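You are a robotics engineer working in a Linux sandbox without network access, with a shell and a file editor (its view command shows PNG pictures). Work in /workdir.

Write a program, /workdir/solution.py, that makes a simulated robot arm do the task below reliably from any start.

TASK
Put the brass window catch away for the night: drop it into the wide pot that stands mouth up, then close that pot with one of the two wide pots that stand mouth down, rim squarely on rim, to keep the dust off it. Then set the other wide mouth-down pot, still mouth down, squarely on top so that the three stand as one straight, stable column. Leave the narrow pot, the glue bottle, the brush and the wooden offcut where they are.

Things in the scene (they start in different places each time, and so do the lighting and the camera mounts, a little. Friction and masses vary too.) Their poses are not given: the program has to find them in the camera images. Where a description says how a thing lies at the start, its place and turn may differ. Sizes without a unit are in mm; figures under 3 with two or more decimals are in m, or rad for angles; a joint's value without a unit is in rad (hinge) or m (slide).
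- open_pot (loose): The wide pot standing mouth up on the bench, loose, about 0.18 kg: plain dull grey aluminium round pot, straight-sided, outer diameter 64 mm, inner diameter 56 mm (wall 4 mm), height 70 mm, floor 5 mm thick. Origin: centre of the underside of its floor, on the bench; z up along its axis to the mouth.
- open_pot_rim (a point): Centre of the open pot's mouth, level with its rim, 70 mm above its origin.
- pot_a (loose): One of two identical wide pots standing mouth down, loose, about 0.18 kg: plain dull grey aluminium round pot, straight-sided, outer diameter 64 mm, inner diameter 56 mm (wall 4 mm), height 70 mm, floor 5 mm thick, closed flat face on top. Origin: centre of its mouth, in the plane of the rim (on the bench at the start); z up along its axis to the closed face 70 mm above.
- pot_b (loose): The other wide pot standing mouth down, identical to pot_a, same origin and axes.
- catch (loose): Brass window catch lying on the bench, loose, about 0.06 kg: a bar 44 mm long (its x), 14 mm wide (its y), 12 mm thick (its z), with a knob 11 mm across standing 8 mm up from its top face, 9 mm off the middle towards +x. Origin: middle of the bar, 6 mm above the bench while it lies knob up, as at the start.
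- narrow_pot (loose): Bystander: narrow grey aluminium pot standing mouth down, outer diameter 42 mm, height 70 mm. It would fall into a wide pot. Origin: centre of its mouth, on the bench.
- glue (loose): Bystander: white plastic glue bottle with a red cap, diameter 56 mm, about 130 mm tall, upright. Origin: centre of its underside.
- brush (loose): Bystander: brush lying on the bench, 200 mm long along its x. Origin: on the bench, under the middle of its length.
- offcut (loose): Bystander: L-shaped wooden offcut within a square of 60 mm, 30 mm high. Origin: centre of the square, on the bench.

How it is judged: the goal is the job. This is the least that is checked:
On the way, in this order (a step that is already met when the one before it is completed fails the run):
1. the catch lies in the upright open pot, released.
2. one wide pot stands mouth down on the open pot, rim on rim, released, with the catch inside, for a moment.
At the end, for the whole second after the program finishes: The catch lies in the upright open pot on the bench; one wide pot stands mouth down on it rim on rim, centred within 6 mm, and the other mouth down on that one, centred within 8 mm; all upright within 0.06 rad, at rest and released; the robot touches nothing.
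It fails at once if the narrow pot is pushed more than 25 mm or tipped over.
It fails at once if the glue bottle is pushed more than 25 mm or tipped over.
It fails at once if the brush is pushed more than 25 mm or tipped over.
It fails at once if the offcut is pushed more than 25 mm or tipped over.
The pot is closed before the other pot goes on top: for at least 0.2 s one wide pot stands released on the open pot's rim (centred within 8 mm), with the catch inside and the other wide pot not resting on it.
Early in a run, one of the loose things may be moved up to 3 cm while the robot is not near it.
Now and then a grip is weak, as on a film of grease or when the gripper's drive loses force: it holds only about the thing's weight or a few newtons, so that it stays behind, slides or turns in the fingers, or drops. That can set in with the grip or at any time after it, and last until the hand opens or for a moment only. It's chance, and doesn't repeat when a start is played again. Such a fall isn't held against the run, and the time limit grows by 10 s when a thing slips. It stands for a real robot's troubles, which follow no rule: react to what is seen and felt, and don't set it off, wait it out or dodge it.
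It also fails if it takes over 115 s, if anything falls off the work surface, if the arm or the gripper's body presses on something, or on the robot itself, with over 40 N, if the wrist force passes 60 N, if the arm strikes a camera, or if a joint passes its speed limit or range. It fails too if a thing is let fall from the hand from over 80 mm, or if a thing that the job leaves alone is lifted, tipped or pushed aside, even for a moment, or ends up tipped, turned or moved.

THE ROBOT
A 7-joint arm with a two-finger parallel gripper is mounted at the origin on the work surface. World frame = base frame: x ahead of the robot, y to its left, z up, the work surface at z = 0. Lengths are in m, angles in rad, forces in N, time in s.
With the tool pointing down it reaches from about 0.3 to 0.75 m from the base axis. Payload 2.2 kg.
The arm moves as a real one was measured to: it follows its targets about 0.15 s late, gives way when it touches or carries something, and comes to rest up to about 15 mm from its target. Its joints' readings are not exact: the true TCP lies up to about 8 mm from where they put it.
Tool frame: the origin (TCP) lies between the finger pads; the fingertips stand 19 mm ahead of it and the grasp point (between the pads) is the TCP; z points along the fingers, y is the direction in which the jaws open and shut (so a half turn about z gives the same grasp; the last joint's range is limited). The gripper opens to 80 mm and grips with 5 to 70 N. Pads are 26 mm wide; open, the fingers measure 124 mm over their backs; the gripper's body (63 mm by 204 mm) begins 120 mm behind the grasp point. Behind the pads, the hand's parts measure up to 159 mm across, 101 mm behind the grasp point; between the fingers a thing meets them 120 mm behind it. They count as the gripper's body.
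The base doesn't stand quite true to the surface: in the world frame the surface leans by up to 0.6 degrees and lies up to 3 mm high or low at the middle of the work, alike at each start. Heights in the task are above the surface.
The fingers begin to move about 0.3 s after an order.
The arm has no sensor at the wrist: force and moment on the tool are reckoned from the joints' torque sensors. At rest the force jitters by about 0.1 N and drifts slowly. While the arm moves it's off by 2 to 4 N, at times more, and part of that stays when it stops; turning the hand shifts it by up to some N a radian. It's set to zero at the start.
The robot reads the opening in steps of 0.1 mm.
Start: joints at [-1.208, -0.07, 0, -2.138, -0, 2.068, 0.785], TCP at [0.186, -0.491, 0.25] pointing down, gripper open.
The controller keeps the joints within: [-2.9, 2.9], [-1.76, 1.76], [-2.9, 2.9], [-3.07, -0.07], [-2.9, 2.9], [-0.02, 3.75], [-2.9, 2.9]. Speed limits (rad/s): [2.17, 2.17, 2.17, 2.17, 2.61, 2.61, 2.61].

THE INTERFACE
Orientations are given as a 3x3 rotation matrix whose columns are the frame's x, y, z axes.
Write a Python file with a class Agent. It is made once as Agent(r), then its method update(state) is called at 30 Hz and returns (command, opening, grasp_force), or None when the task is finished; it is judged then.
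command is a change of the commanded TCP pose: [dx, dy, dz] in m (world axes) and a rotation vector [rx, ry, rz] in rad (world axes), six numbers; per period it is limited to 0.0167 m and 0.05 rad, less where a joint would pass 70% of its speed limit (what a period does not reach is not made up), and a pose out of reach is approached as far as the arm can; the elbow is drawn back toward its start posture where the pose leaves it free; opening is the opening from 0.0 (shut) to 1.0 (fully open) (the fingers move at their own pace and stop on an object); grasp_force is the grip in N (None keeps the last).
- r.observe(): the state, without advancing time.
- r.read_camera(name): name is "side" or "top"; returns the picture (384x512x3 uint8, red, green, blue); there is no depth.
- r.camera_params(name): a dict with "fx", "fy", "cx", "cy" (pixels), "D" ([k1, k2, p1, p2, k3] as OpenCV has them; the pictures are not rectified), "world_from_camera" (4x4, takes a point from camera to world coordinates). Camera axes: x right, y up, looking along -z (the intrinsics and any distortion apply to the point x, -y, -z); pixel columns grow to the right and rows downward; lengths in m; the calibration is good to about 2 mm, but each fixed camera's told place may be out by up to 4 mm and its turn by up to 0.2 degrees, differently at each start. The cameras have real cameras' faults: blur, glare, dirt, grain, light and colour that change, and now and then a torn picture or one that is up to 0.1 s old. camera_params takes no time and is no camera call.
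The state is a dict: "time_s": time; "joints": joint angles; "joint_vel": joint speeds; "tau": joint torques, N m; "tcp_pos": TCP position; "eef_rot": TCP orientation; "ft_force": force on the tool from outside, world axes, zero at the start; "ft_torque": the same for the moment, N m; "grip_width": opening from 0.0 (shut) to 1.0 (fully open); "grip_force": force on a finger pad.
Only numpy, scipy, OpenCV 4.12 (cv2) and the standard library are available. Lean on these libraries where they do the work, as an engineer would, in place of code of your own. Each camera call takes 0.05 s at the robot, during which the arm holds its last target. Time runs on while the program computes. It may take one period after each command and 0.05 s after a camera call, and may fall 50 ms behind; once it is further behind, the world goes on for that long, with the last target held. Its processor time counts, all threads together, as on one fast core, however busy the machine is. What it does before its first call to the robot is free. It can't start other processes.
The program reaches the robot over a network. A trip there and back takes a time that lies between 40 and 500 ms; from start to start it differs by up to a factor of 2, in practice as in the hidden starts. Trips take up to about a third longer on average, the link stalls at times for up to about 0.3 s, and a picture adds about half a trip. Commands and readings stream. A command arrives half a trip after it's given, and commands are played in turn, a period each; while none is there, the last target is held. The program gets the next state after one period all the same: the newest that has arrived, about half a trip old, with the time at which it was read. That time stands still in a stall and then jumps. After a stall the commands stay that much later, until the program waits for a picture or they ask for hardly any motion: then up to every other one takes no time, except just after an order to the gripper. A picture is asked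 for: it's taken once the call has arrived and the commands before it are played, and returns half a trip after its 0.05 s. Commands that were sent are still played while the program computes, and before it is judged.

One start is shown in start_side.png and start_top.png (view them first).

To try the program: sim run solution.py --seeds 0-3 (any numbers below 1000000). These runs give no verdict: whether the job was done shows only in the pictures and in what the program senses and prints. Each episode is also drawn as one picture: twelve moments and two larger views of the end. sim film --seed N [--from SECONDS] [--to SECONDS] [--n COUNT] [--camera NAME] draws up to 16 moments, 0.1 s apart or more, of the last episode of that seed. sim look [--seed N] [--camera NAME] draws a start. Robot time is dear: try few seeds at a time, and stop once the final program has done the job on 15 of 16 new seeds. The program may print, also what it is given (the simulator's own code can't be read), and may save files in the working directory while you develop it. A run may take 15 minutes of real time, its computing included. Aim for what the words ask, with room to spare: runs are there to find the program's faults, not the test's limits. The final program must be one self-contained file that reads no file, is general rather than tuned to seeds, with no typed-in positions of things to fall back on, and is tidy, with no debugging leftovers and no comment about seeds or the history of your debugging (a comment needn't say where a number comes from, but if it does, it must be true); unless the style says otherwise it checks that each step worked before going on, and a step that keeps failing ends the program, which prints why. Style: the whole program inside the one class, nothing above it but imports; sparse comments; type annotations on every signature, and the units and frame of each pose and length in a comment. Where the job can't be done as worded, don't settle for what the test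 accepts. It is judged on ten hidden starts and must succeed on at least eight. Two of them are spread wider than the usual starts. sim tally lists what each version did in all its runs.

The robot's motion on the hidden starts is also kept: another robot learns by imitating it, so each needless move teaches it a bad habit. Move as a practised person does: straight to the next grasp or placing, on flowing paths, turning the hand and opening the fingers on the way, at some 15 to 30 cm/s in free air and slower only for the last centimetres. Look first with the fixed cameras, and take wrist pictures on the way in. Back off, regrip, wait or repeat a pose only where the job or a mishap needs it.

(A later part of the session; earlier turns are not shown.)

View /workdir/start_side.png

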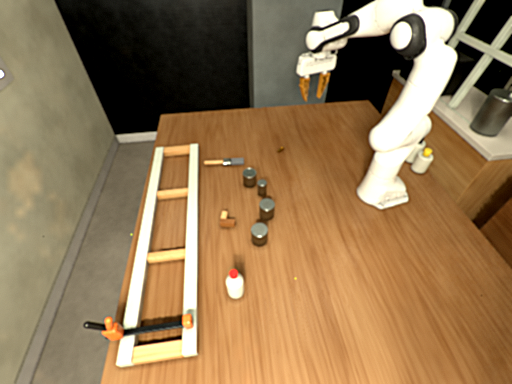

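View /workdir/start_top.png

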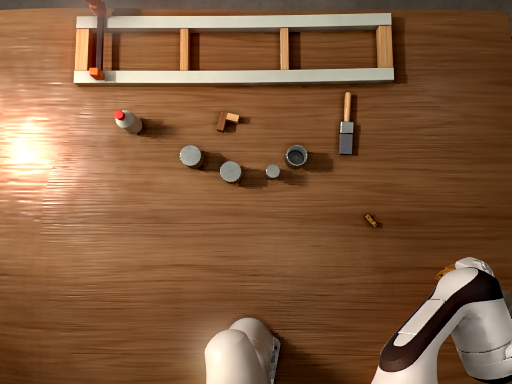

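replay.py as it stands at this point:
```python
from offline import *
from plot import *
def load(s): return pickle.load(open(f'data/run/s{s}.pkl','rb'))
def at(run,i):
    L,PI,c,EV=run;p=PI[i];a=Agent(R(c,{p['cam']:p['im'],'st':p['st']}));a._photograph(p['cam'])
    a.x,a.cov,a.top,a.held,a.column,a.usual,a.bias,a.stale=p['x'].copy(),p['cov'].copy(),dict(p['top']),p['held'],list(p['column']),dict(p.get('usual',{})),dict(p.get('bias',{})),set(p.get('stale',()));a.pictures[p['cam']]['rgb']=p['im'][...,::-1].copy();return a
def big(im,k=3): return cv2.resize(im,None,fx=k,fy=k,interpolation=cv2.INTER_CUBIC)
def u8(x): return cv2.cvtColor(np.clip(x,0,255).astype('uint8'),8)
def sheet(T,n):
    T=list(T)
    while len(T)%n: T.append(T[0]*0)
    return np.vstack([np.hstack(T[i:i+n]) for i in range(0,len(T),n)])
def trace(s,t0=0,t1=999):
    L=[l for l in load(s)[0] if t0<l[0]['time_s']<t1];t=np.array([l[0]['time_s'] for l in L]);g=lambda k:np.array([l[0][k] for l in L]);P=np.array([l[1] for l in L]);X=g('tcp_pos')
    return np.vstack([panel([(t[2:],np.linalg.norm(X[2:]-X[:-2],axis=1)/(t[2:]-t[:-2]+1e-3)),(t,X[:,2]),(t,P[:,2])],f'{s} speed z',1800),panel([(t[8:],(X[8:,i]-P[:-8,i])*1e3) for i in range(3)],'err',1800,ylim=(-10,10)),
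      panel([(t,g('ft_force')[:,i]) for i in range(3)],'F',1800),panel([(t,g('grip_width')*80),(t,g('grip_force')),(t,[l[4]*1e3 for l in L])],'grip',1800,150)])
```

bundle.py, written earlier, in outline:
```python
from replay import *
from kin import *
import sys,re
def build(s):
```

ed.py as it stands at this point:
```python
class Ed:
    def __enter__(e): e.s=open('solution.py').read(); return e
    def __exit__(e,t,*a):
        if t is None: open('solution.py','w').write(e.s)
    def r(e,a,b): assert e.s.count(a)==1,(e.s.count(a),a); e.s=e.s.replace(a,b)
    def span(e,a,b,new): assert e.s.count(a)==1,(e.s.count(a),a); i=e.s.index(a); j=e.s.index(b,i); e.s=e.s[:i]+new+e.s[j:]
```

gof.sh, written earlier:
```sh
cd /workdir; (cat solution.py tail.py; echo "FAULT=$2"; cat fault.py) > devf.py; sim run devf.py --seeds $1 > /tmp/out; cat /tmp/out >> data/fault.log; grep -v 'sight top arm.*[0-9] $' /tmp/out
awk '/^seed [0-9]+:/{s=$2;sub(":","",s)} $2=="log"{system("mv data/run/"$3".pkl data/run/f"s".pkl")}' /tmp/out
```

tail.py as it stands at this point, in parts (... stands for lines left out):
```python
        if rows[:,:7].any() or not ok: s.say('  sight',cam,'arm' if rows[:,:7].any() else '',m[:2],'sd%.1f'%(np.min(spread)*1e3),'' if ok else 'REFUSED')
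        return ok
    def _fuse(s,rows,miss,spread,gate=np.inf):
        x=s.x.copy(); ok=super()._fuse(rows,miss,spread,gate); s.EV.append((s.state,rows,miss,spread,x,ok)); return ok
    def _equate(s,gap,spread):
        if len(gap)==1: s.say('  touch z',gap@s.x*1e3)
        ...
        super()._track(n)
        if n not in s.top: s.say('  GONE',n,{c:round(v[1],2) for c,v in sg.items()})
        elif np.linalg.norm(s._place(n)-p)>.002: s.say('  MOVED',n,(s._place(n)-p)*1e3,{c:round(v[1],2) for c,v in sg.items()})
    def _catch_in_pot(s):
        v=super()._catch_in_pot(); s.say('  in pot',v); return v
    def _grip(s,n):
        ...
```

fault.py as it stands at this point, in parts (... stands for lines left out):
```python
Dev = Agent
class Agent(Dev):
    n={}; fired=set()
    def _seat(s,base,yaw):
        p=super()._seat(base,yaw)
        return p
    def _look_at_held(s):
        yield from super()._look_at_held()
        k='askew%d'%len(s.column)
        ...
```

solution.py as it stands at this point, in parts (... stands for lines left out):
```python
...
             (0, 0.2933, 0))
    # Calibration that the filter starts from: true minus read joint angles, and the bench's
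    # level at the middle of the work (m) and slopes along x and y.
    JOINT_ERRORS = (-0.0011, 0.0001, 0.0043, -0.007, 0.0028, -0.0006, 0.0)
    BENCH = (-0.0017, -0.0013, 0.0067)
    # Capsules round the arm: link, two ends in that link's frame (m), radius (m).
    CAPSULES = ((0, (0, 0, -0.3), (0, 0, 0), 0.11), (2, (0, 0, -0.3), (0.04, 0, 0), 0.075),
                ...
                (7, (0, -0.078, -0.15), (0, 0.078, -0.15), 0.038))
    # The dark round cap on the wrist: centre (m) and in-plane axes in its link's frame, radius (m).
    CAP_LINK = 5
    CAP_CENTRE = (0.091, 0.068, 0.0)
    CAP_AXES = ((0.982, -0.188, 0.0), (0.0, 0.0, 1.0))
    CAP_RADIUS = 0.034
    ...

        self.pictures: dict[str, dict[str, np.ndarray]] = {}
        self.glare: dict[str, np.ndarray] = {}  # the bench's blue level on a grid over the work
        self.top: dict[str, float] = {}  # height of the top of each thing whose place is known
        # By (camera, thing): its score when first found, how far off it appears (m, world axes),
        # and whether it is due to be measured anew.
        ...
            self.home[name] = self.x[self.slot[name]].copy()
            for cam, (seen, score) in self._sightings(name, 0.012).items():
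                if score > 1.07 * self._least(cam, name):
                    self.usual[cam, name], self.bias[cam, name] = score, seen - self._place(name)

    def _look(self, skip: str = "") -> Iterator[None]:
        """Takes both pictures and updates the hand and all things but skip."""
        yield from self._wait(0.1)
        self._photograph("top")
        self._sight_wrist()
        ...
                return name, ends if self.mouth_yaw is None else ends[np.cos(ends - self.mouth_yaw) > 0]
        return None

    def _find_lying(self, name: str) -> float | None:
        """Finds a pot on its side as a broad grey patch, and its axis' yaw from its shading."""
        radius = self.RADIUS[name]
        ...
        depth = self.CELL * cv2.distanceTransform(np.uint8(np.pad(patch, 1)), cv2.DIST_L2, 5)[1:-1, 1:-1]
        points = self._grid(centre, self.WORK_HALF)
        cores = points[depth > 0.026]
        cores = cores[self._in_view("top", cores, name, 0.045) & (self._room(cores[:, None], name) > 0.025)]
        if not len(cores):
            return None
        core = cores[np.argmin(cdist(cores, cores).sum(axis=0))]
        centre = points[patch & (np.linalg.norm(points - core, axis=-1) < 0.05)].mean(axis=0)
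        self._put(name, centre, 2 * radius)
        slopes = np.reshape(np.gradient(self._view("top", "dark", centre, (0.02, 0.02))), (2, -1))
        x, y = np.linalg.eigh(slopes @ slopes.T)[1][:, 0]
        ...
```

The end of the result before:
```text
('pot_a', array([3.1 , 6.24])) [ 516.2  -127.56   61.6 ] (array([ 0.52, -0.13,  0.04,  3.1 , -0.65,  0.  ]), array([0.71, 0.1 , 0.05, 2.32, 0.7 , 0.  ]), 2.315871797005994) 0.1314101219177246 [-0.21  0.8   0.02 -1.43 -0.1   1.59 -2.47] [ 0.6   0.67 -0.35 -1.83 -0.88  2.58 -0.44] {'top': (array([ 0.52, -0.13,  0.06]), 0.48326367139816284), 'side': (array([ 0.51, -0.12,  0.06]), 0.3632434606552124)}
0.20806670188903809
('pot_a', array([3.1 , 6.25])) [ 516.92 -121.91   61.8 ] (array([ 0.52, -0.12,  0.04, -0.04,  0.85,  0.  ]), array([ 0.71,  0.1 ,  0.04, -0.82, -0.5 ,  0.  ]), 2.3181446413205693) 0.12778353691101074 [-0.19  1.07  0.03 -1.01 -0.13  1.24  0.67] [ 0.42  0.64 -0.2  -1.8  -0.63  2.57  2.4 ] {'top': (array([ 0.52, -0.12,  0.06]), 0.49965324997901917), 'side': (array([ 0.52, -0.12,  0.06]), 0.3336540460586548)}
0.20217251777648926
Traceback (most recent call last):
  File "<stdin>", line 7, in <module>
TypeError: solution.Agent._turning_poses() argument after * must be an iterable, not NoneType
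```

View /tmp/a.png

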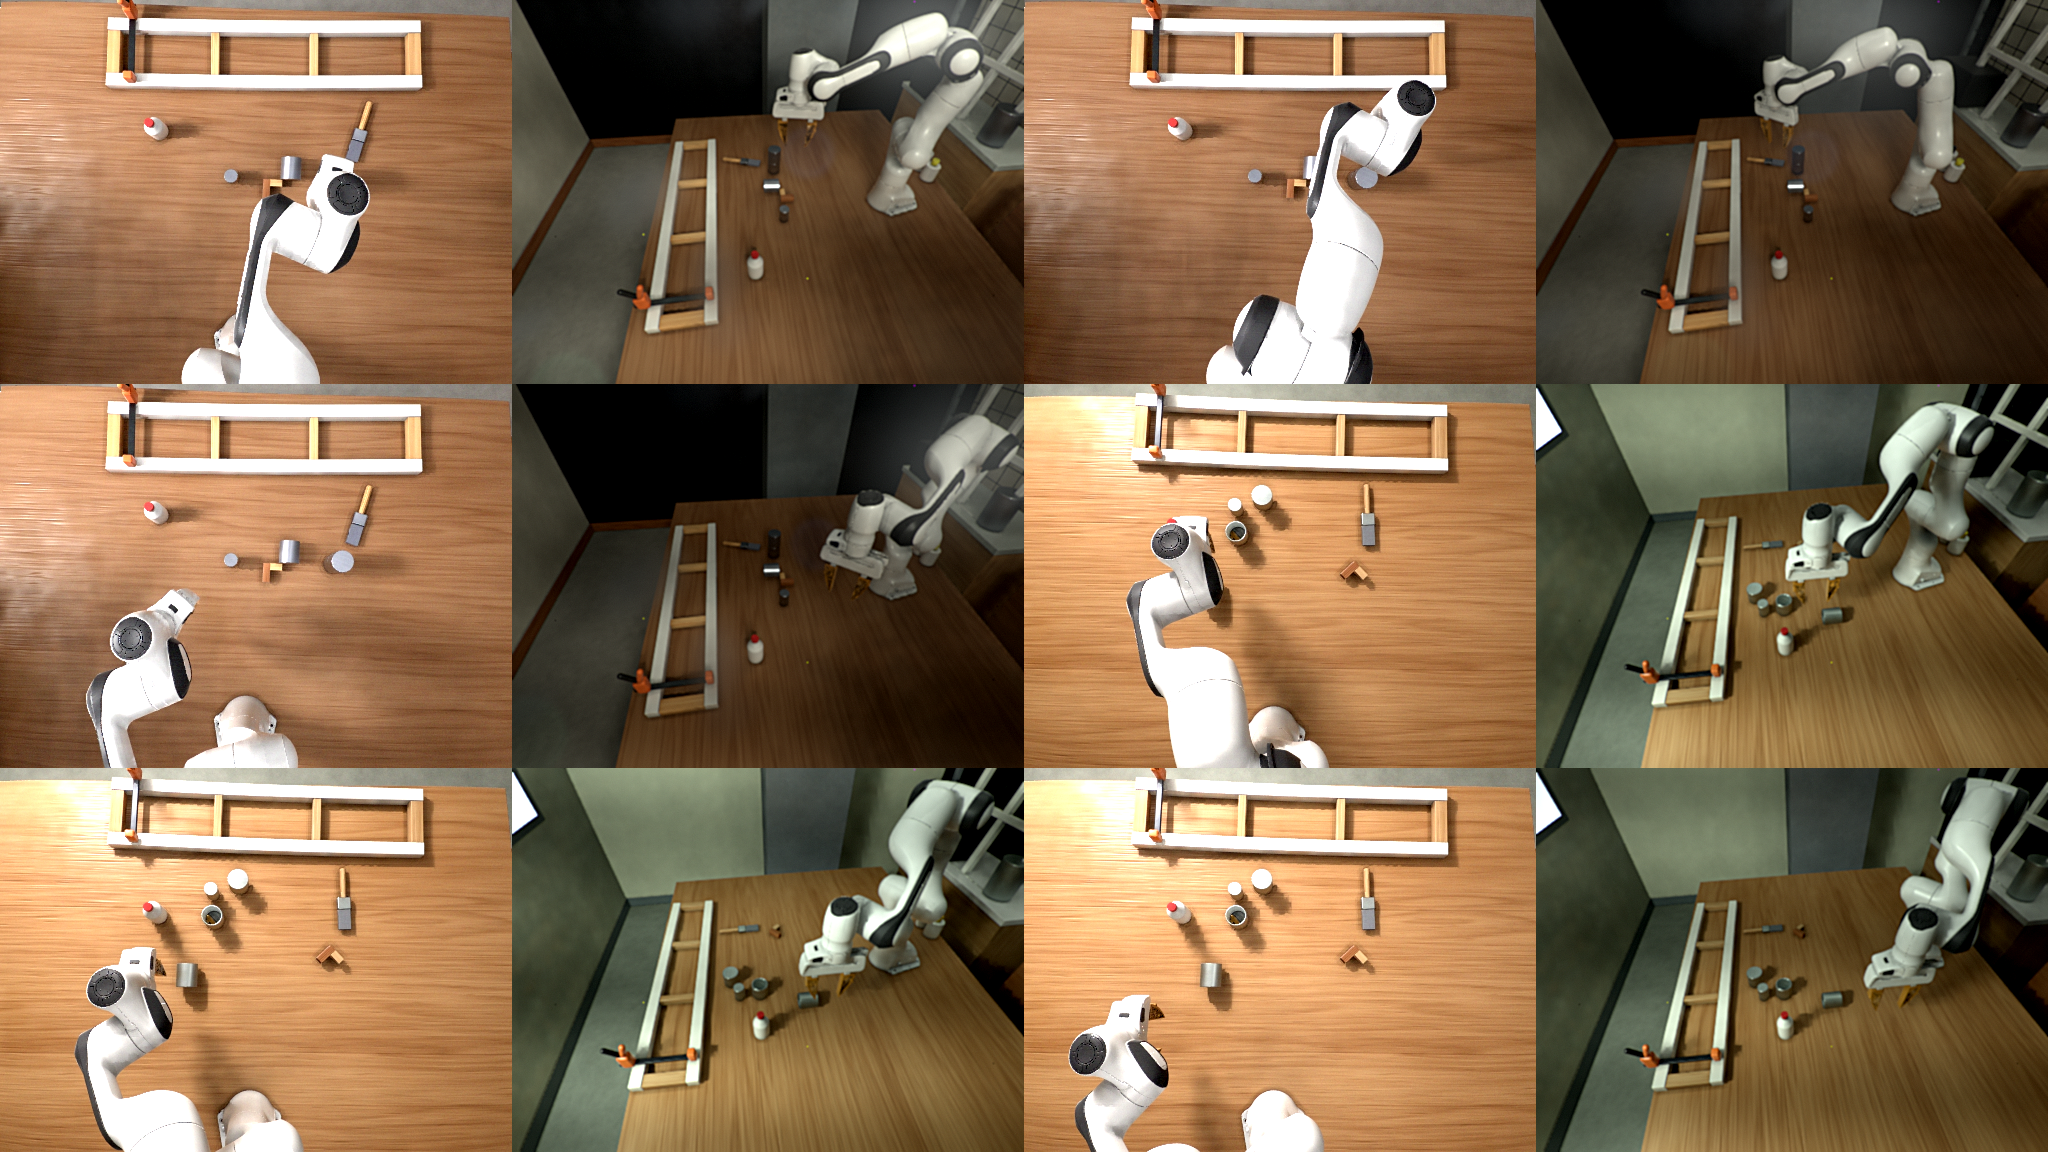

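```bash
cd /workdir; python3 - <<'E'
from replay import *
T=[]
for s,ii in ((10,(-12,-2)),(12,(-4,-2))):
    run=pickle.load(open(f'data/run/f{s}.pkl','rb'))
    for i in ii:
        a=at(run,i);c=np.array([.516,-.125,.032] if s==10 else [.425,.2,.032]);g=a._view('top','grey',c,(.07,.07));print(g[35,10:62:2],np.percentile(a._view('top','grey',np.r_[a.WORK_MIDDLE,.032],a.WORK_HALF),(30,99)))
        T+=[big(a._view('top','rgb',c,(.07,.07)),4),big(u8(220+150*g),4)]
cv2.imwrite('/tmp/a.png',sheet(T,4))
import bundle as B
B.D.pop(76);b=dict(B.base,dq=.0007,Sdq=.0035,topr=.0015,sider=.0015,topt=.002,sidet=.002);e0=B.solve(b)
for k,v in dict(Scap=.005,Sflex=1e-4,Sback=.001,Sscale=.003,topf=.003,sidef=.003,Stopf=.003,Ssidef=.003,Sheldb=.003,Ssideb=.002,Stip=.002,dq=.002).items(): print(k,round(B.solve({**b,k:v})-e0,1),end='; ')
import io,contextlib
for x in ({},dict(Scap=.005),dict(Sflex=1e-4),dict(Stip=.002)):
    f=io.StringIO()
    with contextlib.redirect_stdout(f): B.solve({**b,**x},True)
    print();print('\n'.join(l for l in f.getvalue().splitlines() if "'dq'" not in l))
E
```

View /tmp/a.png

```text
[-0.82 -0.86 -0.86 -0.68 -0.37 -0.11  0.    0.04  0.06  0.08  0.08  0.08  0.08  0.05  0.01  0.    0.    0.01 -0.03 -0.14 -0.37 -0.62 -0.7  -0.71 -0.7  -0.67] [-0.69  0.08]
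[-0.74 -0.76 -0.82 -0.85 -0.76 -0.52 -0.21 -0.03  0.03  0.06  0.07  0.08  0.08  0.08  0.05  0.01  0.    0.    0.01  0.   -0.08 -0.28 -0.53 -0.63 -0.64 -0.63] [-0.68  0.08]
[-0.83 -0.98 -1.09 -0.99 -0.72 -0.51 -0.32 -0.16 -0.06 -0.04 -0.03 -0.02 -0.03 -0.03 -0.05 -0.07 -0.13 -0.22 -0.34 -0.5  -0.63 -0.71 -0.75 -0.74 -0.72 -0.71] [-0.77  0.  ]
[-0.77 -0.88 -0.99 -0.93 -0.7  -0.49 -0.31 -0.15 -0.06 -0.02 -0.01 -0.01 -0.03 -0.04 -0.05 -0.07 -0.11 -0.19 -0.29 -0.46 -0.62 -0.71 -0.73 -0.73 -0.71 -0.7 ] [-0.75  0.  ]
Scap -4.9; Sflex -8.5; Sback -0.1; Sscale -10.8; topf 4.8; sidef 0.7; Stopf 2.2; Ssidef -1.0; Sheldb 3.1; Ssideb 0.8; Stip -10.0; dq 18.5; 
('Sdq', -1) [-0.63 -0.51  4.28 -5.67  4.73 -0.94 -0.  ] +- [1.41 1.01 1.55 1.01 1.64 0.96 3.5 ]
('Sbench', -1) [-0.72  1.54  7.75] +- [0.45 1.54 0.72]
{'grasp0': 0.17, 'grasp1': 0.15, 'rel0': 0.49, 'rel1': 0.56, 'side0': 0.59, 'side1': 0.76, 'sidearm0': 0.75, 'sidearm1': 1.0, 'top0': 0.17, 'top1': 0.25, 'toparm0': 0.48, 'toparm1': 0.39, 'touch0': 0.32}

('Sdq', -1) [-0.36  1.88  4.   -2.63  5.03 -5.87  0.  ] +- [1.45 1.18 1.7  1.48 2.31 2.01 3.5 ]
('Sbench', -1) [-1.34  0.43  7.7 ] +- [0.48 1.57 0.72]
('Scap', -1) [-2.44  3.05 -0.01] +- [0.65 0.89 0.77]
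{'grasp0': 0.14, 'grasp1': 0.12, 'rel0': 0.49, 'rel1': 0.45, 'side0': 0.61, 'side1': 0.71, 'sidearm0': 0.8, 'sidearm1': 0.93, 'top0': 0.17, 'top1': 0.25, 'toparm0': 0.44, 'toparm1': 0.36, 'touch0': 0.27}

('Sdq', -1) [-0.54 -4.91  4.2  -5.38  4.65 -1.23 -0.  ] +- [1.43 1.7  1.56 1.65 1.64 1.04 3.5 ]
('Sbench', -1) [-0.85 -1.9   7.45] +- [0.45 1.86 0.73]
('Sflex', -1) [-0.01 -0.12 -0.07 -0.05  0.01 -0.   -0.  ] +- [0.09 0.04 0.09 0.07 0.1  0.1  0.1 ]
{'grasp0': 0.16, 'grasp1': 0.09, 'rel0': 0.43, 'rel1': 0.54, 'side0': 0.58, 'side1': 0.73, 'sidearm0': 0.7, 'sidearm1': 0.98, 'top0': 0.17, 'top1': 0.25, 'toparm0': 0.48, 'toparm1': 0.36, 'touch0': 0.21}

('Sdq', -1) [-0.93 -1.4   4.34 -5.68  5.21 -0.2   0.  ] +- [1.41 1.05 1.55 1.01 1.65 0.98 3.5 ]
('Sbench', -1) [-2.94  2.41  7.92] +- [0.79 1.56 0.72]
('Stip', -1) [-3.02] +- [0.89]
{'grasp0': 0.14, 'grasp1': 0.16, 'rel0': 0.46, 'rel1': 0.47, 'side0': 0.59, 'side1': 0.74, 'sidearm0': 0.74, 'sidearm1': 0.94, 'top0': 0.16, 'top1': 0.25, 'toparm0': 0.47, 'toparm1': 0.38, 'touch0': 0.28}
```

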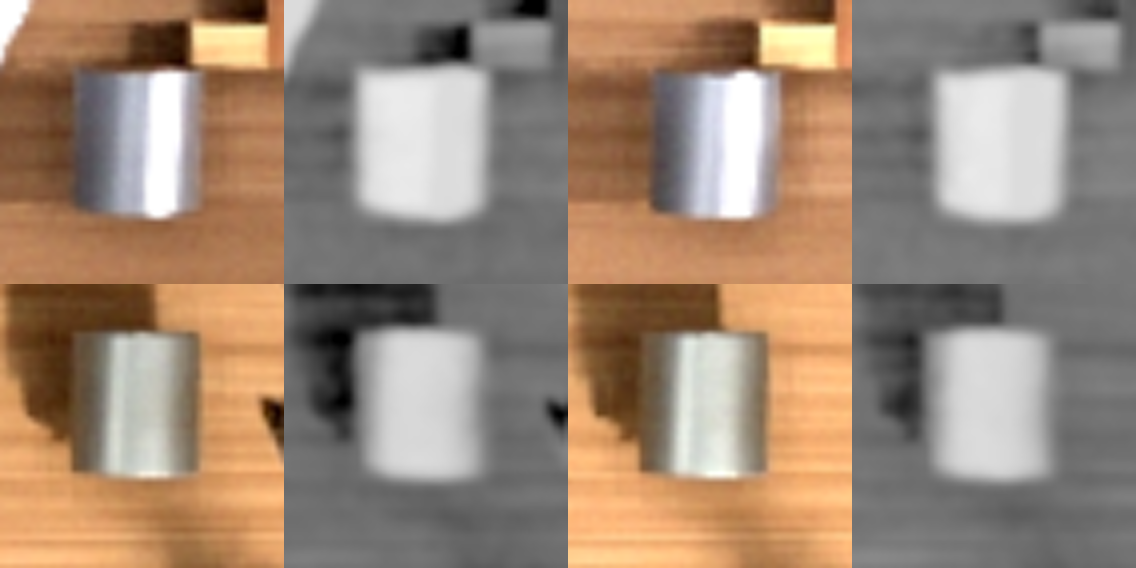

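```bash
cd /workdir; python3 - <<'E'
from ed import Ed
with Ed() as e:
    e.r("(-0.0011, 0.0001, 0.0043, -0.007, 0.0028, -0.0006, 0.0)","(-0.0004, 0.0019, 0.004, -0.0026, 0.005, -0.0059, 0.0)")
    e.r("(-0.0017, -0.0013, 0.0067)","(-0.0013, 0.0004, 0.0077)");e.r("(0.091, 0.068, 0.0)","(0.0886, 0.071, 0.0)")
    e.span("    def _find_lying(","        cores = cores[self._in_view",'''    def _grey_patches(self) -> tuple[np.ndarray, np.ndarray]:
        """Points over the work at a lying pot's axis height, and which look grey from the top."""
        centre = np.r_[self.WORK_MIDDLE, self.RADIUS["pot_a"]]
        grey = self._view("top", "grey", centre, self.WORK_HALF)
        return self._grid(centre, self.WORK_HALF), grey > np.percentile(grey, (30, 99)) @ (0.6, 0.4)

    def _find_lying(self, name: str) -> float | None:
        """Finds a pot on its side as a new grey patch, and its axis' yaw from its shading."""
        points, patch = self._grey_patches()
        depth = self.CELL * ndimage.distance_transform_edt(patch)
        cores = points[(depth > 0.021) & ~self.always_grey]
''')
    e.r("self._put(name, centre, 2 * radius)","self._put(name, centre, 2 * self.RADIUS[name])")
    e.r("""score, seen - self._place(name)
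""","""score, seen - self._place(name)
        points, self.always_grey = self._grey_patches()
        for name in self.COVERS:
            self.always_grey &= np.linalg.norm(points[..., :2] - self.home[name], axis=-1) > 0.05
""")
    e.r("        self.top: dict","        self.always_grey = np.zeros(0, bool)  # on that grid: the brush, the frame and the like\n        self.top: dict")
s=open('tail.py').read()
s=s.replace("s.EV.append((s.state,","s.EV.append((dict(s.state,cap=s.CAP_CENTRE),")
s=s.replace("    def _catch_in_pot(","    def _turning_poses(s,n,h):\n        v=super()._turning_poses(n,h); s.say('  turn',np.degrees(h),*[np.r_[p[:3]*1e3,np.degrees(p[3:5])] for p in v[:2]]); return v\n    def _catch_in_pot(");open('tail.py','w').write(s)
s=open('fault.py').read()
s=s.replace("    def _seat(s,base,yaw):\n        p=super()._seat(base,yaw)\n        return p\n","""    def _next_thing(s):
        if 'short' in FAULT and len(s.column)==2: return None
        return super()._next_thing()
""");open('fault.py','w').write(s)
E
bash gof.sh 12 "dict(drop1=15,short=1)"; bash gof.sh 15 "dict(drop1=30,short=1)"
```

```text
seed 12: ran (61.23 s, 1.02 s of it while the program computed)
  peaks (forces smoothed over 0.04 s; joint_speed as a share of its limit): {'wrist_N': 10.54, 'joint_speed': 0.7}
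  printed:
    4.1   MOVED open_pot [20.6  8.4  0.1] {'top': 0.28, 'side': 0.29}
    5.4   touch z [0.4]
    5.4 grip catch [483.4 -95.1  20.9] [38.8 -0.  -0. ] err [-0.2 -0.3 -1.5]
    6.3   w 11.5 held [0. 0. 0.] err [ 0.7 -1.1 -1.1]
    9.3 release [597.6 116.6  77.6] [38.8] err [-0.4 -0.1 -1.2] est 
    11.6 grip pot_a [437.7 223.9  57.7] [73.8 -0.  -0. ] err [-0.3  0.8  0. ]
    12.2   in pot True
    12.4   w 61.2 held [ -0.6   0.  -16. ] err [-0.2  0.5 -1.1]
    Recovering: pot_a slipped out of the fingers
    15.9   in pot True
    17.7   in pot True
    Turning over: pot_a does not stand mouth down
    17.7   turn [176.6 356.6] [418.7 194.5  35.   -3.4  48.7] [437.  224.   43.6  86.6 -28.6]
    26.9 release [437.  224.   45.7] [86.6] err [ 1.1 -0.5  0. ] est [-159.5  107. ]
    27.8 release [437.  224.   45.7] [86.6] err [ 0.9  0.4 -1.5] est 
    29.9   in pot True
    Turning over: pot_a does not stand mouth down
    29.9   turn [  0.  45.  90. 135. 180. 225. 270. 315.] [438.9 223.8  36.1  90.  -37.2] [437.4 226.7  43.5  90.   40.1]
    38.8 release [437.4 226.7  38. ] [90.] err [ 2.2 -0.8  0. ] est [-159.5  106.7]
    39.5 release [437.4 226.7  38. ] [90.] err [-0.2  1.2 -1.5] est 
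    41.9   in pot True
    Turning over: pot_a does not stand mouth down
    41.9   turn [85.4] [446.2 237.7  36.6  85.4 -25.8] [437.5 226.7  43.2  85.4  51.6]
    50.1 release [437.5 226.7  32.9] [85.4] err [ 1.5 -0.3  0. ] est [-159.5  106.7]
    51.0 release [437.5 226.7  32.9] [85.4] err [ 1.1 -1.4  0.8] est 
    53.5   in pot True
    55.5 grip pot_a [438.7 223.8  57.7] [85.4 -0.   0. ] err [-1.9  0.3  1.4]
    56.1   in pot True
    56.2   w 61.6 held [ -0.3   0.  -14.6] err [-1.4  0.5  0.4]
    58.4   sight side arm [-0.8  2.8] sd1.2 
    59.3   touch z [-0.1]
    59.3 release [596.6 116.5 128. ] [85.4] err [-1.   0.5  0. ] est [-2.1  1.1]
    Done: the catch is shut in and the column stands.
    59.8 log 0.36578 dq [ 0.   1.7  4.3 -3.   5.4 -6.5  0. ] bench [-1.4  0.7  7.4] trim [-0.  -0.7  1.4  2.4  0.6 -2.1]
seed 12 drawn, picture: /workdir/pics/film_37_12.png
1 run
seed 15: ran (41.48 s, 0.67 s of it while the program computed)
  peaks (forces smoothed over 0.04 s; joint_speed as a share of its limit): {'wrist_N': 12.14, 'joint_speed': 0.62}
  printed:
    5.0   MOVED open_pot [-12.8 -23.7  -0.2] {'side': 0.32}
    6.6   touch z [0.9]
    6.6 grip catch [709.3 -21.3  22.8] [12.5 -0.  -0. ] err [ 0.4 -0.7 -1.5]
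    7.6   w 11.5 held [0. 0. 0.] err [ 1.2 -0.5 -1.3]
    10.7 release [527.7 -62.7  76.3] [12.5] err [ 0.4  0.8 -1. ] est 
    14.1 grip pot_b [551.9 396.9  60.4] [67.5 -0.   0. ] err [0.1 0.5 4.4]
    15.1   MOVED open_pot [-0.1  2.   0.1] {'top': 0.65, 'side': 0.66}
    15.1   in pot True
    15.2   w 60.3 held [ -1.5   0.  -16.3] err [ 0.3  0.6 -2. ]
    Recovering: pot_b slipped out of the fingers
    19.3   in pot None
    Turning over: pot_b does not stand mouth down
    19.3   turn [142.8 322.8] [466.  277.8  37.2 142.8  48.7] [550.  398.   43.9 142.8 -28.6]
    28.1 release [550.  398.   43.2] [142.8] err [-0.7  0.5  0. ] est [ 20.2 457.3]
    29.0 release [550.  398.   43.2] [142.8] err [ 0.5  0.4 -0.3] est 
    31.1   sight top arm [-8.6 13.4] sd2.6 REFUSED
    31.6   MOVED pot_a [-3.2 -1.4 -0. ] {'top': 0.75}
    31.6   in pot True
    33.7 grip pot_b [548.2 401.   60.1] [97.8  0.   0. ] err [-0.1 -1.4  4.9]
    34.7   in pot True
    34.8   w 60.3 held [ -0.5   0.  -14.9] err [-0.4 -0.1 -0.1]
    38.3   sight side arm [-3.3  1.6] sd1.2 
    39.3   touch z [-0.7]
    39.3 release [529.2 -61.5 125.8] [82.8] err [ 0.9 -1.5  0. ] est [-0.  -1.2]
    Done: the catch is shut in and the column stands.
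    39.9 log 0.35144 dq [ 0.6  2.5  4.2 -4.3  5.  -7.7 -0. ] bench [-1.9  0.5  7.3] trim [ 0.5 -0.6  0.9 -5.  -0.9 -3.1]
seed 15 drawn, picture: /workdir/pics/film_38_15.png
1 run
```

View /workdir/pics/film_37_12.png

```bash
cd /workdir; python3 - <<'E'
from replay import *
PI=pickle.load(open('data/run/f15.pkl','rb'))[1];p=[p for p in PI if p['cam']=='top' and abs(p['st']['time_s']-31.1)<.1][0];print(p['st']['joint_vel'],p['st']['joints']);cv2.imwrite('/tmp/a.png',big(p['im'][...,::-1],2))
E
sed -n 1,420p solution.py
```

View /tmp/a.png

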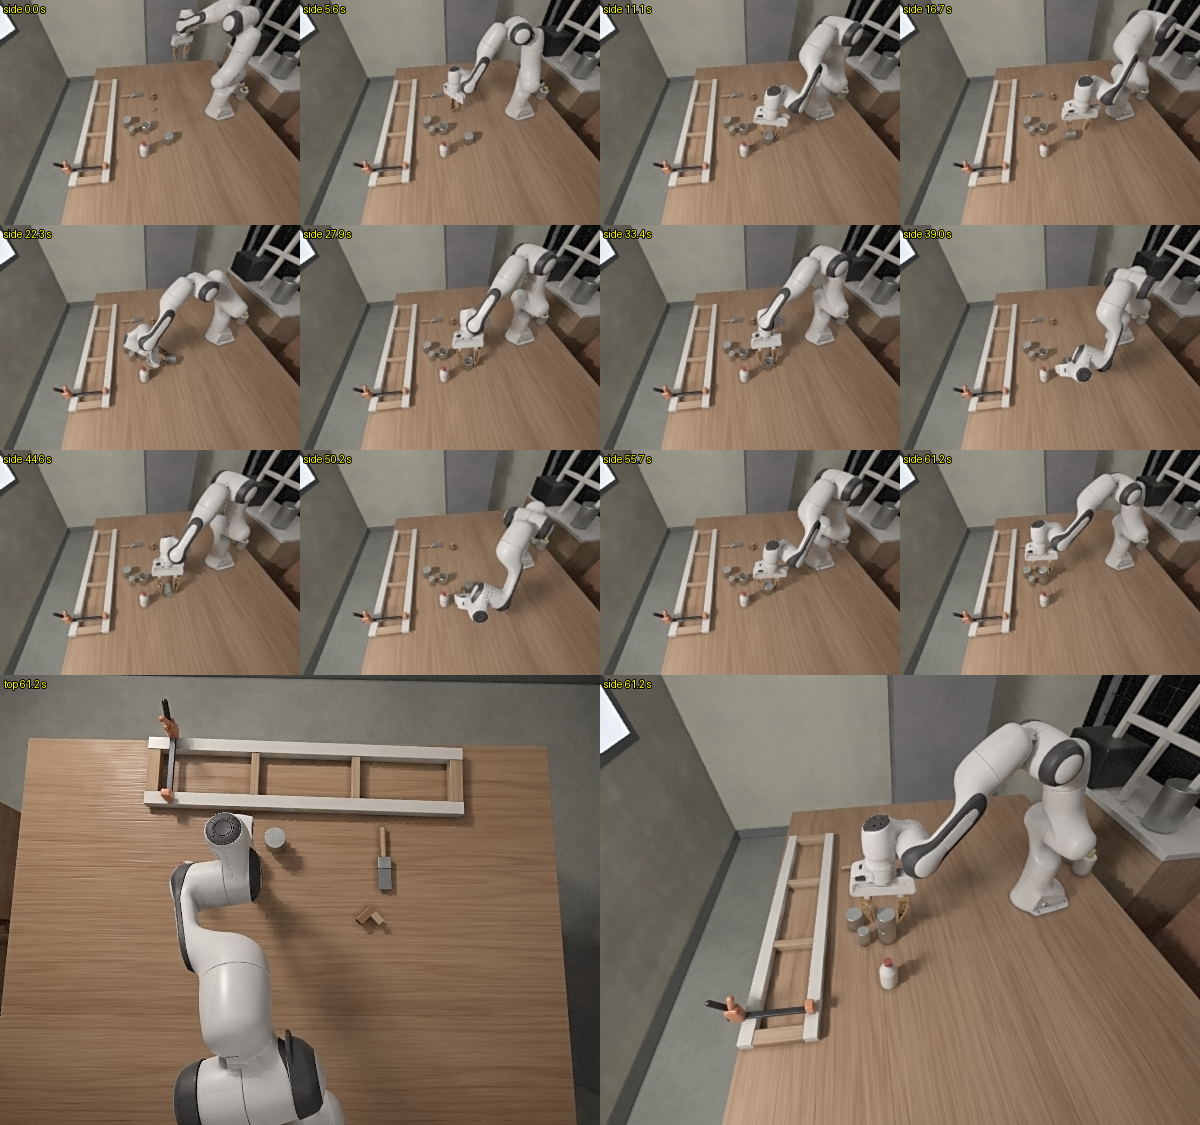

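```text
[-0.03  0.   -0.03 -0.03 -0.    0.04 -0.01] [ 0.59  0.24  0.13 -1.89 -0.04  2.11 -0.95]
from collections import Counter, deque
from collections.abc import Generator, Iterator, Sequence
from itertools import product
from typing import Any

import cv2
import numpy as np
from scipy import ndimage
from scipy.interpolate import BPoly, interp1d
from scipy.spatial.distance import cdist
from scipy.spatial.transform import Rotation


class Agent:
    """Drops the catch into the open pot, closes that pot and stands the third pot on top.

    Units are m, rad, N and s. Points and lengths are in the world frame unless a comment says
    otherwise; a "height" is above the bench. A "pose" is the TCP's [x, y, z, yaw, pitch, roll]
    in the world frame as the joints read it, with the fingers pointing down at zero angles.

    One Kalman filter holds the places of the things and the errors of joints, cameras and bench.
    A "point map" is a 3 x n matrix that takes the filter's state to a point in the world.
    """

    class Mishap(Exception):
        """A step went wrong and may be tried again."""

    class GiveUp(Exception):
        """The job cannot be finished."""

    DT = 1 / 30
    TRIES = 5
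    CAMERAS = ("top", "side")

    # Sizes of the things, m.
    POT_HEIGHT = 0.070
    CATCH_WIDTH = 0.014
    COVERS = ("pot_a", "pot_b")
    RADIUS = {"open_pot": 0.032, "pot_a": 0.032, "pot_b": 0.032, "narrow_pot": 0.021,
              "glue": 0.028, "catch": 0.016}
    HEIGHT = {"open_pot": 0.070, "pot_a": 0.070, "pot_b": 0.070, "narrow_pot": 0.070,
              "glue": 0.130, "catch": 0.008}
    WEIGHT = {"pot_a": 1.8, "pot_b": 1.8, "catch": 0.6}  # N

    # Pictures are resampled on level grids: cell size, and middle and half size of the work, m.
    CELL = 0.002
    WORK_MIDDLE = (0.53, 0.0)
    WORK_HALF = (0.25, 0.52)
    # Scores from which a thing counts as seen; pots share one.
    POT_SCORE = 0.5
    LEAST_SCORE = {("top", "glue"): 0.2, ("side", "glue"): 0.2,
                   ("top", "catch"): 0.12, ("side", "catch"): 0.19}
    # Weights of yellowness, redness, detail and contrast, on the catch and in a band round it.
    CATCH_CUES = {"top": ((0.8, -0.15, 1.33, 0.04), (-0.28, 0.6, -0.23, -0.34)),
                  "side": ((1.15, 0.0, 0.3, 0.24), (-0.3, -0.12, -0.2, -0.49))}

    # Hand, m in the tool frame: full opening, fingertips ahead of the TCP, TCP under a pot's top.
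    STROKE = 0.080
    TIP = 0.019
    POT_GRIP_DEPTH = 0.015
    CATCH_OPENING = 0.038
    GRIP_FORCE = 40.0  # N
    # How far, m, low parts of the hand reach sideways from the TCP, upright and when leaning far.
    HAND_SWEEP, LEANING_SWEEP = 0.07, 0.35

    # Arm: modified Denavit-Hartenberg rows (a in m, d in m, alpha); the last leads to the TCP.
    LINKS = ((0, 0.333, 0), (0, 0, -np.pi / 2), (0, 0.316, np.pi / 2), (0.0825, 0, np.pi / 2),
             (-0.0825, 0.384, -np.pi / 2), (0, 0, np.pi / 2), (0.088, 0, np.pi / 2),
             (0, 0.2933, 0))
    # Calibration that the filter starts from: true minus read joint angles, and the bench's
    # level at the middle of the work (m) and slopes along x and y.
    JOINT_ERRORS = (-0.0004, 0.0019, 0.004, -0.0026, 0.005, -0.0059, 0.0)
    BENCH = (-0.0013, 0.0004, 0.0077)
    # Capsules round the arm: link, two ends in that link's frame (m), radius (m).
    CAPSULES = ((0, (0, 0, -0.3), (0, 0, 0), 0.11), (2, (0, 0, -0.3), (0.04, 0, 0), 0.075),
                (3, (0, 0, -0.06), (0, 0, 0.06), 0.07), (4, (0, 0, -0.36), (0, 0, -0.22), 0.062),
                (4, (0, 0.05, -0.2), (0, 0.085, 0), 0.045), (4, (0, 0.085, 0), (0, 0, 0), 0.054),
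                (5, (0, 0, 0), (0.088, 0, 0), 0.05), (6, (0, 0, -0.055), (0, 0, 0.1), 0.05),
                (7, (0, -0.078, -0.15), (0, 0.078, -0.15), 0.038))
    # The dark round cap on the wrist: centre (m) and in-plane axes in its link's frame, radius (m).
    CAP_LINK = 5
    CAP_CENTRE = (0.0886, 0.071, 0.0)
    CAP_AXES = ((0.982, -0.188, 0.0), (0.0, 0.0, 1.0))
    CAP_RADIUS = 0.034

    # Servo model: per joint a spring (N m/rad), damper (N m s/rad), dry friction (N m) and inertia
    # (kg m^2); a spring and damper at the flange, FLANGE m behind the TCP; a mass (kg) at the wrist.
    JOINT_SPRING = (36.0, 22.0, 39.0, 24.0, 52.0, 23.0, 8.2)
    JOINT_DAMPER = (8.6, 6.4, 5.1, 7.3, 6.0, 2.3, 1.05)
    JOINT_FRICTION = (0.84, 0.68, 0.77, 0.84, 1.2, 1.0, 0.53)
    JOINT_INERTIA = (0.27, 0.68, 0.16, 0.13, 0.14, 0.15, 0.13)
    FLANGE_SPRING = (650.0, 650.0, 650.0, 18.0, 18.0, 18.0)
    FLANGE_DAMPER = (37.0, 37.0, 37.0, 2.4, 2.4, 2.4)
    FLANGE = 0.1863
    WRIST_MASS = 4.7
    ELBOW_RETURN = 0.021  # share of the elbow's swing that the controller takes back per period

    # TCP speeds (m/s), acceleration (m/s^2) and turn rate (rad/s).
    FAST, NEAR, SLOW, CREEP = 0.28, 0.13, 0.06, 0.022
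    ACCEL = 0.65
    TURN_RATE = 1.2

    def __init__(self, r: Any) -> None:
        self.robot = r
        self.bar_kernels = [self._bar_kernel(yaw) for yaw in np.arange(12) * np.pi / 12]
        self.params = {cam: r.camera_params(cam) for cam in self.CAMERAS}
        self.state = r.observe()

        angles = Rotation.from_matrix(self.state["eef_rot"] * [1, -1, -1]).as_euler("ZYX")
        self.pose = np.r_[self.state["tcp_pos"], angles]  # where the hand is meant to be
        self.recent = deque([self.pose] * 12, maxlen=12)
        self.sent = (self.pose[:3], self._rotation(self.pose))
        self.friction = np.zeros(7)  # share of each joint's friction that is being pushed against
        self.lead = np.zeros(6)  # steady part of command minus pose, [m, rad] in world axes
        self.trim = np.zeros(6)  # its integral part
        self.opening = self.STROKE  # m
        self.held: str | None = None
        self.spot = self.pose[:2]  # where the hand was before it lost anything
        self.sweep = self.HAND_SWEEP

        camera = [0.002] * 3 + [0.0015] * 3
        spreads = {"joints": [0.002] * 7, "top": camera, "side": camera,
                   "bench": [0.0015, 0.003, 0.003], "held": [0.0] * 3,
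                   **{name: [0.0] * 2 for name in self.RADIUS}, "one": [0.0]}
        ends = np.cumsum([len(spread) for spread in spreads.values()])
        self.slot = {key: slice(end - len(spreads[key]), end) for key, end in zip(spreads, ends)}
        self.cov = np.diag(np.concatenate(list(spreads.values())) ** 2)
        self.x = np.eye(ends[-1])[-1]
        self.x[self.slot["joints"]], self.x[self.slot["bench"]] = self.JOINT_ERRORS, self.BENCH

        self.pictures: dict[str, dict[str, np.ndarray]] = {}
        self.glare: dict[str, np.ndarray] = {}  # the bench's blue level on a grid over the work
        self.always_grey = np.zeros(0, bool)  # on that grid: the brush, the frame and the like
        self.top: dict[str, float] = {}  # height of the top of each thing whose place is known
        # By (camera, thing): its score when first found, how far off it appears (m, world axes),
        # and whether it is due to be measured anew.
        self.usual: dict[tuple[str, str], float] = {}
        self.bias: dict[tuple[str, str], np.ndarray] = {}
        self.stale: set[tuple[str, str]] = set()
        self.failures: Counter[str] = Counter()
        self.column = ["open_pot"]
        self.home: dict[str, np.ndarray] = {}  # where each thing stood at the start
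        self.mouth_yaw: float | None = None  # which way the mouth of a pot that was laid down faces
        self.catch_yaw = 0.0
        self.catch_stowed = False
        self.job = self._job()

    def update(self, state: dict[str, Any]) -> tuple[np.ndarray, float, float] | None:
        self.state = state
        if not self._lost():
            self.spot = state["tcp_pos"][:2]
        try:
            next(self.job)
        except StopIteration:
            return None
        except self.GiveUp as reason:
            print(f"Giving up: {reason}")
            return None
        return self._servo(), self.opening / self.STROKE, self.GRIP_FORCE

    # ---- The job ----

    def _job(self) -> Iterator[None]:
        self._survey()
        name, upset = self._next_thing(), False
        while name:
            try:
                if upset:
                    yield from self._recover(name)
                else:
                    yield from self._stow_catch() if name == "catch" else self._stack(name)
                name, upset = self._next_thing(), False
            except self.Mishap as mishap:
                self.failures[name] += 1
                if self.failures[name] == self.TRIES:
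                    raise self.GiveUp(f"moving {name} keeps failing: {mishap}") from None
                print(f"Recovering: {mishap}")
                upset = True
        print("Done: the catch is shut in and the column stands.")

    def _next_thing(self) -> str | None:
        if self.held:
            return self.held
        if not self.catch_stowed:
            return "catch"
        if self._askew():
            return self.column[-1]
        free = [name for name in self.COVERS if name not in self.column]
        views = [self._view_at(np.r_[self._place(name), np.pi / 2, 0, 0], "open_pot") for name in free]
        return free[int(np.argmax(views))] if free else None

    def _askew(self) -> bool:
        if len(self.column) < 2:
            return False
        lower, upper = (self.x[self.slot[name]] for name in self.column[-2:])
        return bool(np.linalg.norm(upper - lower) > (0.004 if len(self.column) == 2 else 0.005))

    def _stow_catch(self) -> Iterator[None]:
        if not self.held:
            yield from self._pick_catch()
        # The fingertips stop 14 mm inside the mouth, where they still have room to open.
        tcp = self._place("open_pot") + [0, 0, self.TIP - 0.014]
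        yaw = self._jaw_yaw("open_pot", tcp, self.pose[3], 0.0)
        if (yield from self._travel(self._reach(tcp, (yaw, 0, 0)), feel=0.024)):
            # Blocked again after a fresh look, only the catch's end is on the rim, and it tips in.
            self.failures["rim"] += 1
            if self.failures["rim"] == 1:
                raise self.Mishap("the catch met the pot's rim")
        self._check_hold()
        self.held, self.opening = None, self._width() + 0.0095
        yield from self._look(skip="open_pot")
        yield from self._release(self.opening)
        self.catch_stowed = True
        self._loosen("open_pot", 0.001)

    def _pick_catch(self) -> Iterator[None]:
        self.opening = self.CATCH_OPENING
        if not self.failures:
            yield from self._look_on_way(self._catch_grasp(), "catch", self.CATCH_OPENING)
        if not (yield from self._travel(self._catch_grasp(), touch=0.006)):
            raise self.Mishap("the bench was not felt at the catch")
        self._learn_bench(self._hand_points(self.state["eef_rot"], self.opening)[:, 2].min())
        self._halt(self.pose[:3] + [0, 0, 0.0015])
        yield from self._grip("catch")

    def _stack(self, name: str) -> Iterator[None]:
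        base = [pot for pot in self.column if pot != name][-1]
        view = self._place(base) - self._eye("side")
        show = np.arctan2(view[1], view[0])  # the yaw that shows the pot between the fingers
        if not self.held:
            # The last step is checked while the fingers close, unless the arm would hide it then.
            if self._view_at(self._pot_grasp(name, show), base) < self.RADIUS[base] + 0.004:
                yield from self._look_on_way(self._pot_grasp(name, show), base, self.STROKE)
            if (yield from self._travel(self._pot_grasp(name, show), feel=0.04, opening=self.STROKE)):
                raise self.Mishap(f"a finger came down on something at {name}")
            yield from self._grip(name)

        tcp = self._place(base) + [0, 0, self.POT_HEIGHT - self.POT_GRIP_DEPTH]
        yaw = self._jaw_yaw(base, tcp, show, 20.0)
        yield from self._travel(self._seat(base, yaw) + [0, 0, 0.018, 0, 0, 0])
        yield from self._set_down(base, yaw)
        rim = self._held_map(self.POT_HEIGHT)
        self._put(name, rim @ self.x, self.top[base] + self.POT_HEIGHT)
        self._equate((self._thing_map(name, self.top[base]) - rim)[:2], 0.001)
        yield from self._release(self.STROKE)
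        self.column.append(name)
        if len(self.column) == 3:
            yield from self._draw_back(self._place(name), self._witnesses(name), 0.04)
            self._check_scene()

    def _set_down(self, base: str, yaw: float) -> Iterator[None]:
        """Lines the held pot up over base by sight and lowers it until it bears."""
        self._loosen("held", (0.0005, 0.0, 0.0007))
        before = self.x.copy(), self.cov.copy()
        yield from self._look_at_held()
        for attempt in range(3):
            if attempt:
                yield from self._follow(np.linspace(self.pose, self.pose + [0, 0, 0.01, 0, 0, 0]))
            seat = self._seat(base, yaw)
            way = seat + (self.pose - seat) * np.linspace(1, 0, 40)[:, None] ** [4, 4, 1, 1, 1, 1]
            yield from self._touch_down(way, np.full(len(way), self.SLOW), 0.007)
            gap = self._held_map(self.POT_HEIGHT) - self._thing_map(base, self.top[base])
            slid = abs(gap[2] @ self.x) > 0.0035
            if slid:
                # The side camera takes a slide in the fingers for a shift, so its look is redone.
                self.x, self.cov = before[0].copy(), before[1].copy()
                self._loosen("held", (0.003, 0.0, 0.02))
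            self._equate(gap[2:], 0.0008)
            if slid:
                yield from self._look_at_held()
            if np.linalg.norm(gap[:2] @ self.x) < 0.0028:
                return

    def _grip(self, name: str) -> Iterator[None]:
        """Shuts the fingers on a thing and checks the scene while they close."""
        wide, self.opening = self.opening, 0.0
        yield from self._look(skip=name)
        self._check_scene(name)
        yield from self._squeeze(name)
        if self.state["grip_force"] < 0.6 * self.GRIP_FORCE:
            print(f"Gripping again: the hold on {name} is weak")
            yield from self._release(wide)
            yield from self._wait(0.2)
            yield from self._squeeze(name)
        if name != "catch":
            # The jaws centre the pot; across them and along the fingers it stays where it stood.
            self._loosen("held", (0.05, 0.0, 0.05))
            gap = self._held_map(0.0) - self._thing_map(name, self.top[name])
            self._equate(self.state["eef_rot"].T[[0, 2]] @ gap, 0.0006)
        if name in self.column:
            self.column.remove(name)
        self._forget(name)
        self.held = name

    def _squeeze(self, name: str) -> Iterator[None]:
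        """Waits until the closing fingers stand still, and checks their gap."""
        self.opening = 0.0
        least, most = self._grip_range(name)
        widths = deque([np.inf], maxlen=3)
        for _ in range(45):
            widths.append(self._width())
            if self._width() < most and np.ptp(widths) < 0.0003:
                break
            yield
        if not least < self._width() < most:
            raise self.Mishap(f"the fingers shut to {self._width() * 1000:.0f} mm on {name}")

    def _release(self, opening: float) -> Iterator[None]:
        """Opens the fingers to opening, m, and waits until they have let go."""
        self.held, self.opening = None, opening
        start = self._width()
        for _ in range(60):
            if self._width() > min(start + 0.002, opening - 0.002):
                return
            yield
        raise self.GiveUp("the fingers do not open")

    def _recover(self, name: str) -> Iterator[None]:
        """Draws back, ever further, until the cameras find what has gone astray."""
        spot = self.spot
        opening = self.CATCH_OPENING if name == "catch" else self.STROKE
        if self._lost():
            self.held = None
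        elif not self.held:
            spot = self.x[self.slot[self._missing()[0]]].copy() if self._missing() else spot
            yield from self._release(opening)
        for margin, reach in ((0.06, 0.15), (0.16, 0.3), (0.3, np.inf)):
            yield from self._draw_back(np.r_[spot, 0.03], self.CAMERAS, margin,
                                       None if self.held else opening)
            self.sweep = self.HAND_SWEEP
            if upset := self._search(spot, reach):
                yield from self._turn_over(*upset)
                yield from self._recover(name)
            if not self._missing():
                return
        raise self.GiveUp(f"{' and '.join(self._missing())} cannot be found")

    def _turn_over(self, name: str, headings: np.ndarray) -> Iterator[None]:
        """Tips an upset pot onto its side or end that faces one of headings, where it first stood."""
        self.failures["upset"] += 1
        if self.failures["upset"] == self.TRIES:
            raise self.GiveUp(f"{name} has fallen over and will not stand mouth down again")
        print(f"Turning over: {name} does not stand mouth down")
        grasp, rest, heading = self._turning_poses(name, headings)
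        self.mouth_yaw = heading if self.top[name] == self.POT_HEIGHT else None
        self.sweep = self.LEANING_SWEEP
        self._forget(name)
        if (yield from self._travel(grasp, feel=0.05)):
            raise self.Mishap(f"a finger came down on something at {name}")
        yield from self._squeeze(name)
        self.held = name
        try:
            yield from self._travel(rest, touch=0.01)
        except self.Mishap as mishap:
            raise mishap if self._lost() else self.GiveUp(f"{mishap} while turning {name}") from None
        self.x[self.slot[name]] = self.home[name]
        yield from self._release(self.STROKE)
        yield from self._wait(0.3)

    def _look_on_way(self, grasp: np.ndarray, name: str, opening: float) -> Iterator[None]:
        """Heads for the pose grasp, opening to opening m, and stops short to look at a thing."""
        pause = self._vantage(self._above(grasp, 0.025), self._place(name), self._witnesses(name),
                              self.RADIUS[name] + 0.009)
        yield from self._travel(pause, opening=opening, from_above=False)
        yield from self._look()
        self._check_scene()

    def _draw_back(self, point: np.ndarray, cameras: Sequence[str], margin: float,
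                   opening: float | None = None) -> Iterator[None]:
        """Moves up and aside until the cameras see margin m around point, and looks."""
        above = self._above(self.pose, 0.03) * [1, 1, 1, 1, 0, 0]
        away = self._vantage(above, point, cameras, margin, each=True)
        yield from self._travel(away, opening=opening, from_above=False)
        yield from self._look()

    def _check_scene(self, gripped: str = "") -> None:
        """Checks that what has been done so far still holds."""
        if self._missing():
            raise self.Mishap(f"{self._missing()[0]} is not where it was")
        if gripped in self.COVERS and not self.catch_stowed:
            raise self.Mishap("the catch is not in the pot")
        if gripped not in self.column and self._askew():
            raise self.Mishap(f"{self.column[-1]} does not stand squarely")

    def _check_hold(self) -> None:
        if self._lost():
            raise self.Mishap(f"{self.held} slipped out of the fingers")

    def _missing(self) -> list[str]:
        needed = ["open_pot", *self.COVERS] + ([] if self.catch_stowed else ["catch"])
        return [name for name in needed if name not in self.top and name != self.held]

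    @staticmethod
    def _grip_range(name: str) -> tuple[float, float]:
        """The gaps between the pads, m, at which they hold a thing."""
        return (0.006, 0.023) if name == "catch" else (0.055, 0.066)

    def _width(self) -> float:
        """Gap between the pads, m."""
        return self.state["grip_width"] * self.STROKE

    def _lost(self) -> bool:
        return self.held is not None and self._width() < self._grip_range(self.held)[0]

    def _in_mouth(self) -> bool:
        """Whether the fingertips are inside the open pot."""
        offset = np.linalg.norm(self.pose[:2] - self.x[self.slot["open_pot"]])
        return bool(offset < 0.025 and self.pose[2] < self.POT_HEIGHT + self.TIP + 0.01)

    # ---- Choosing poses ----

    def _reach(self, tcp: np.ndarray, angles: Any) -> np.ndarray:
        """The pose that brings the true TCP to the point tcp, with angles (yaw, pitch, roll)."""
        pose = np.r_[tcp, angles]
        frames = self._frames(self._joints_for(pose))
        pose[:3] -= self._jacobian(frames, tcp)[:3] @ self.x[self.slot["joints"]]
        return pose

    def _seat(self, base: str, yaw: float) -> np.ndarray:
        """The pose at which the held pot stands squarely on base."""
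```

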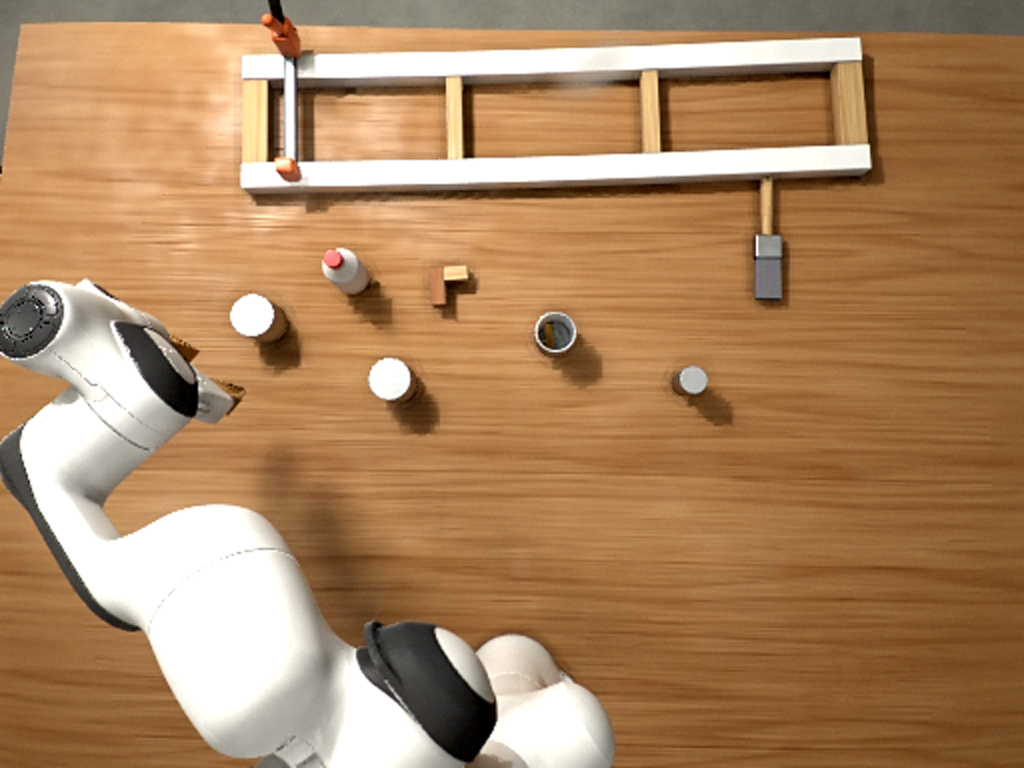

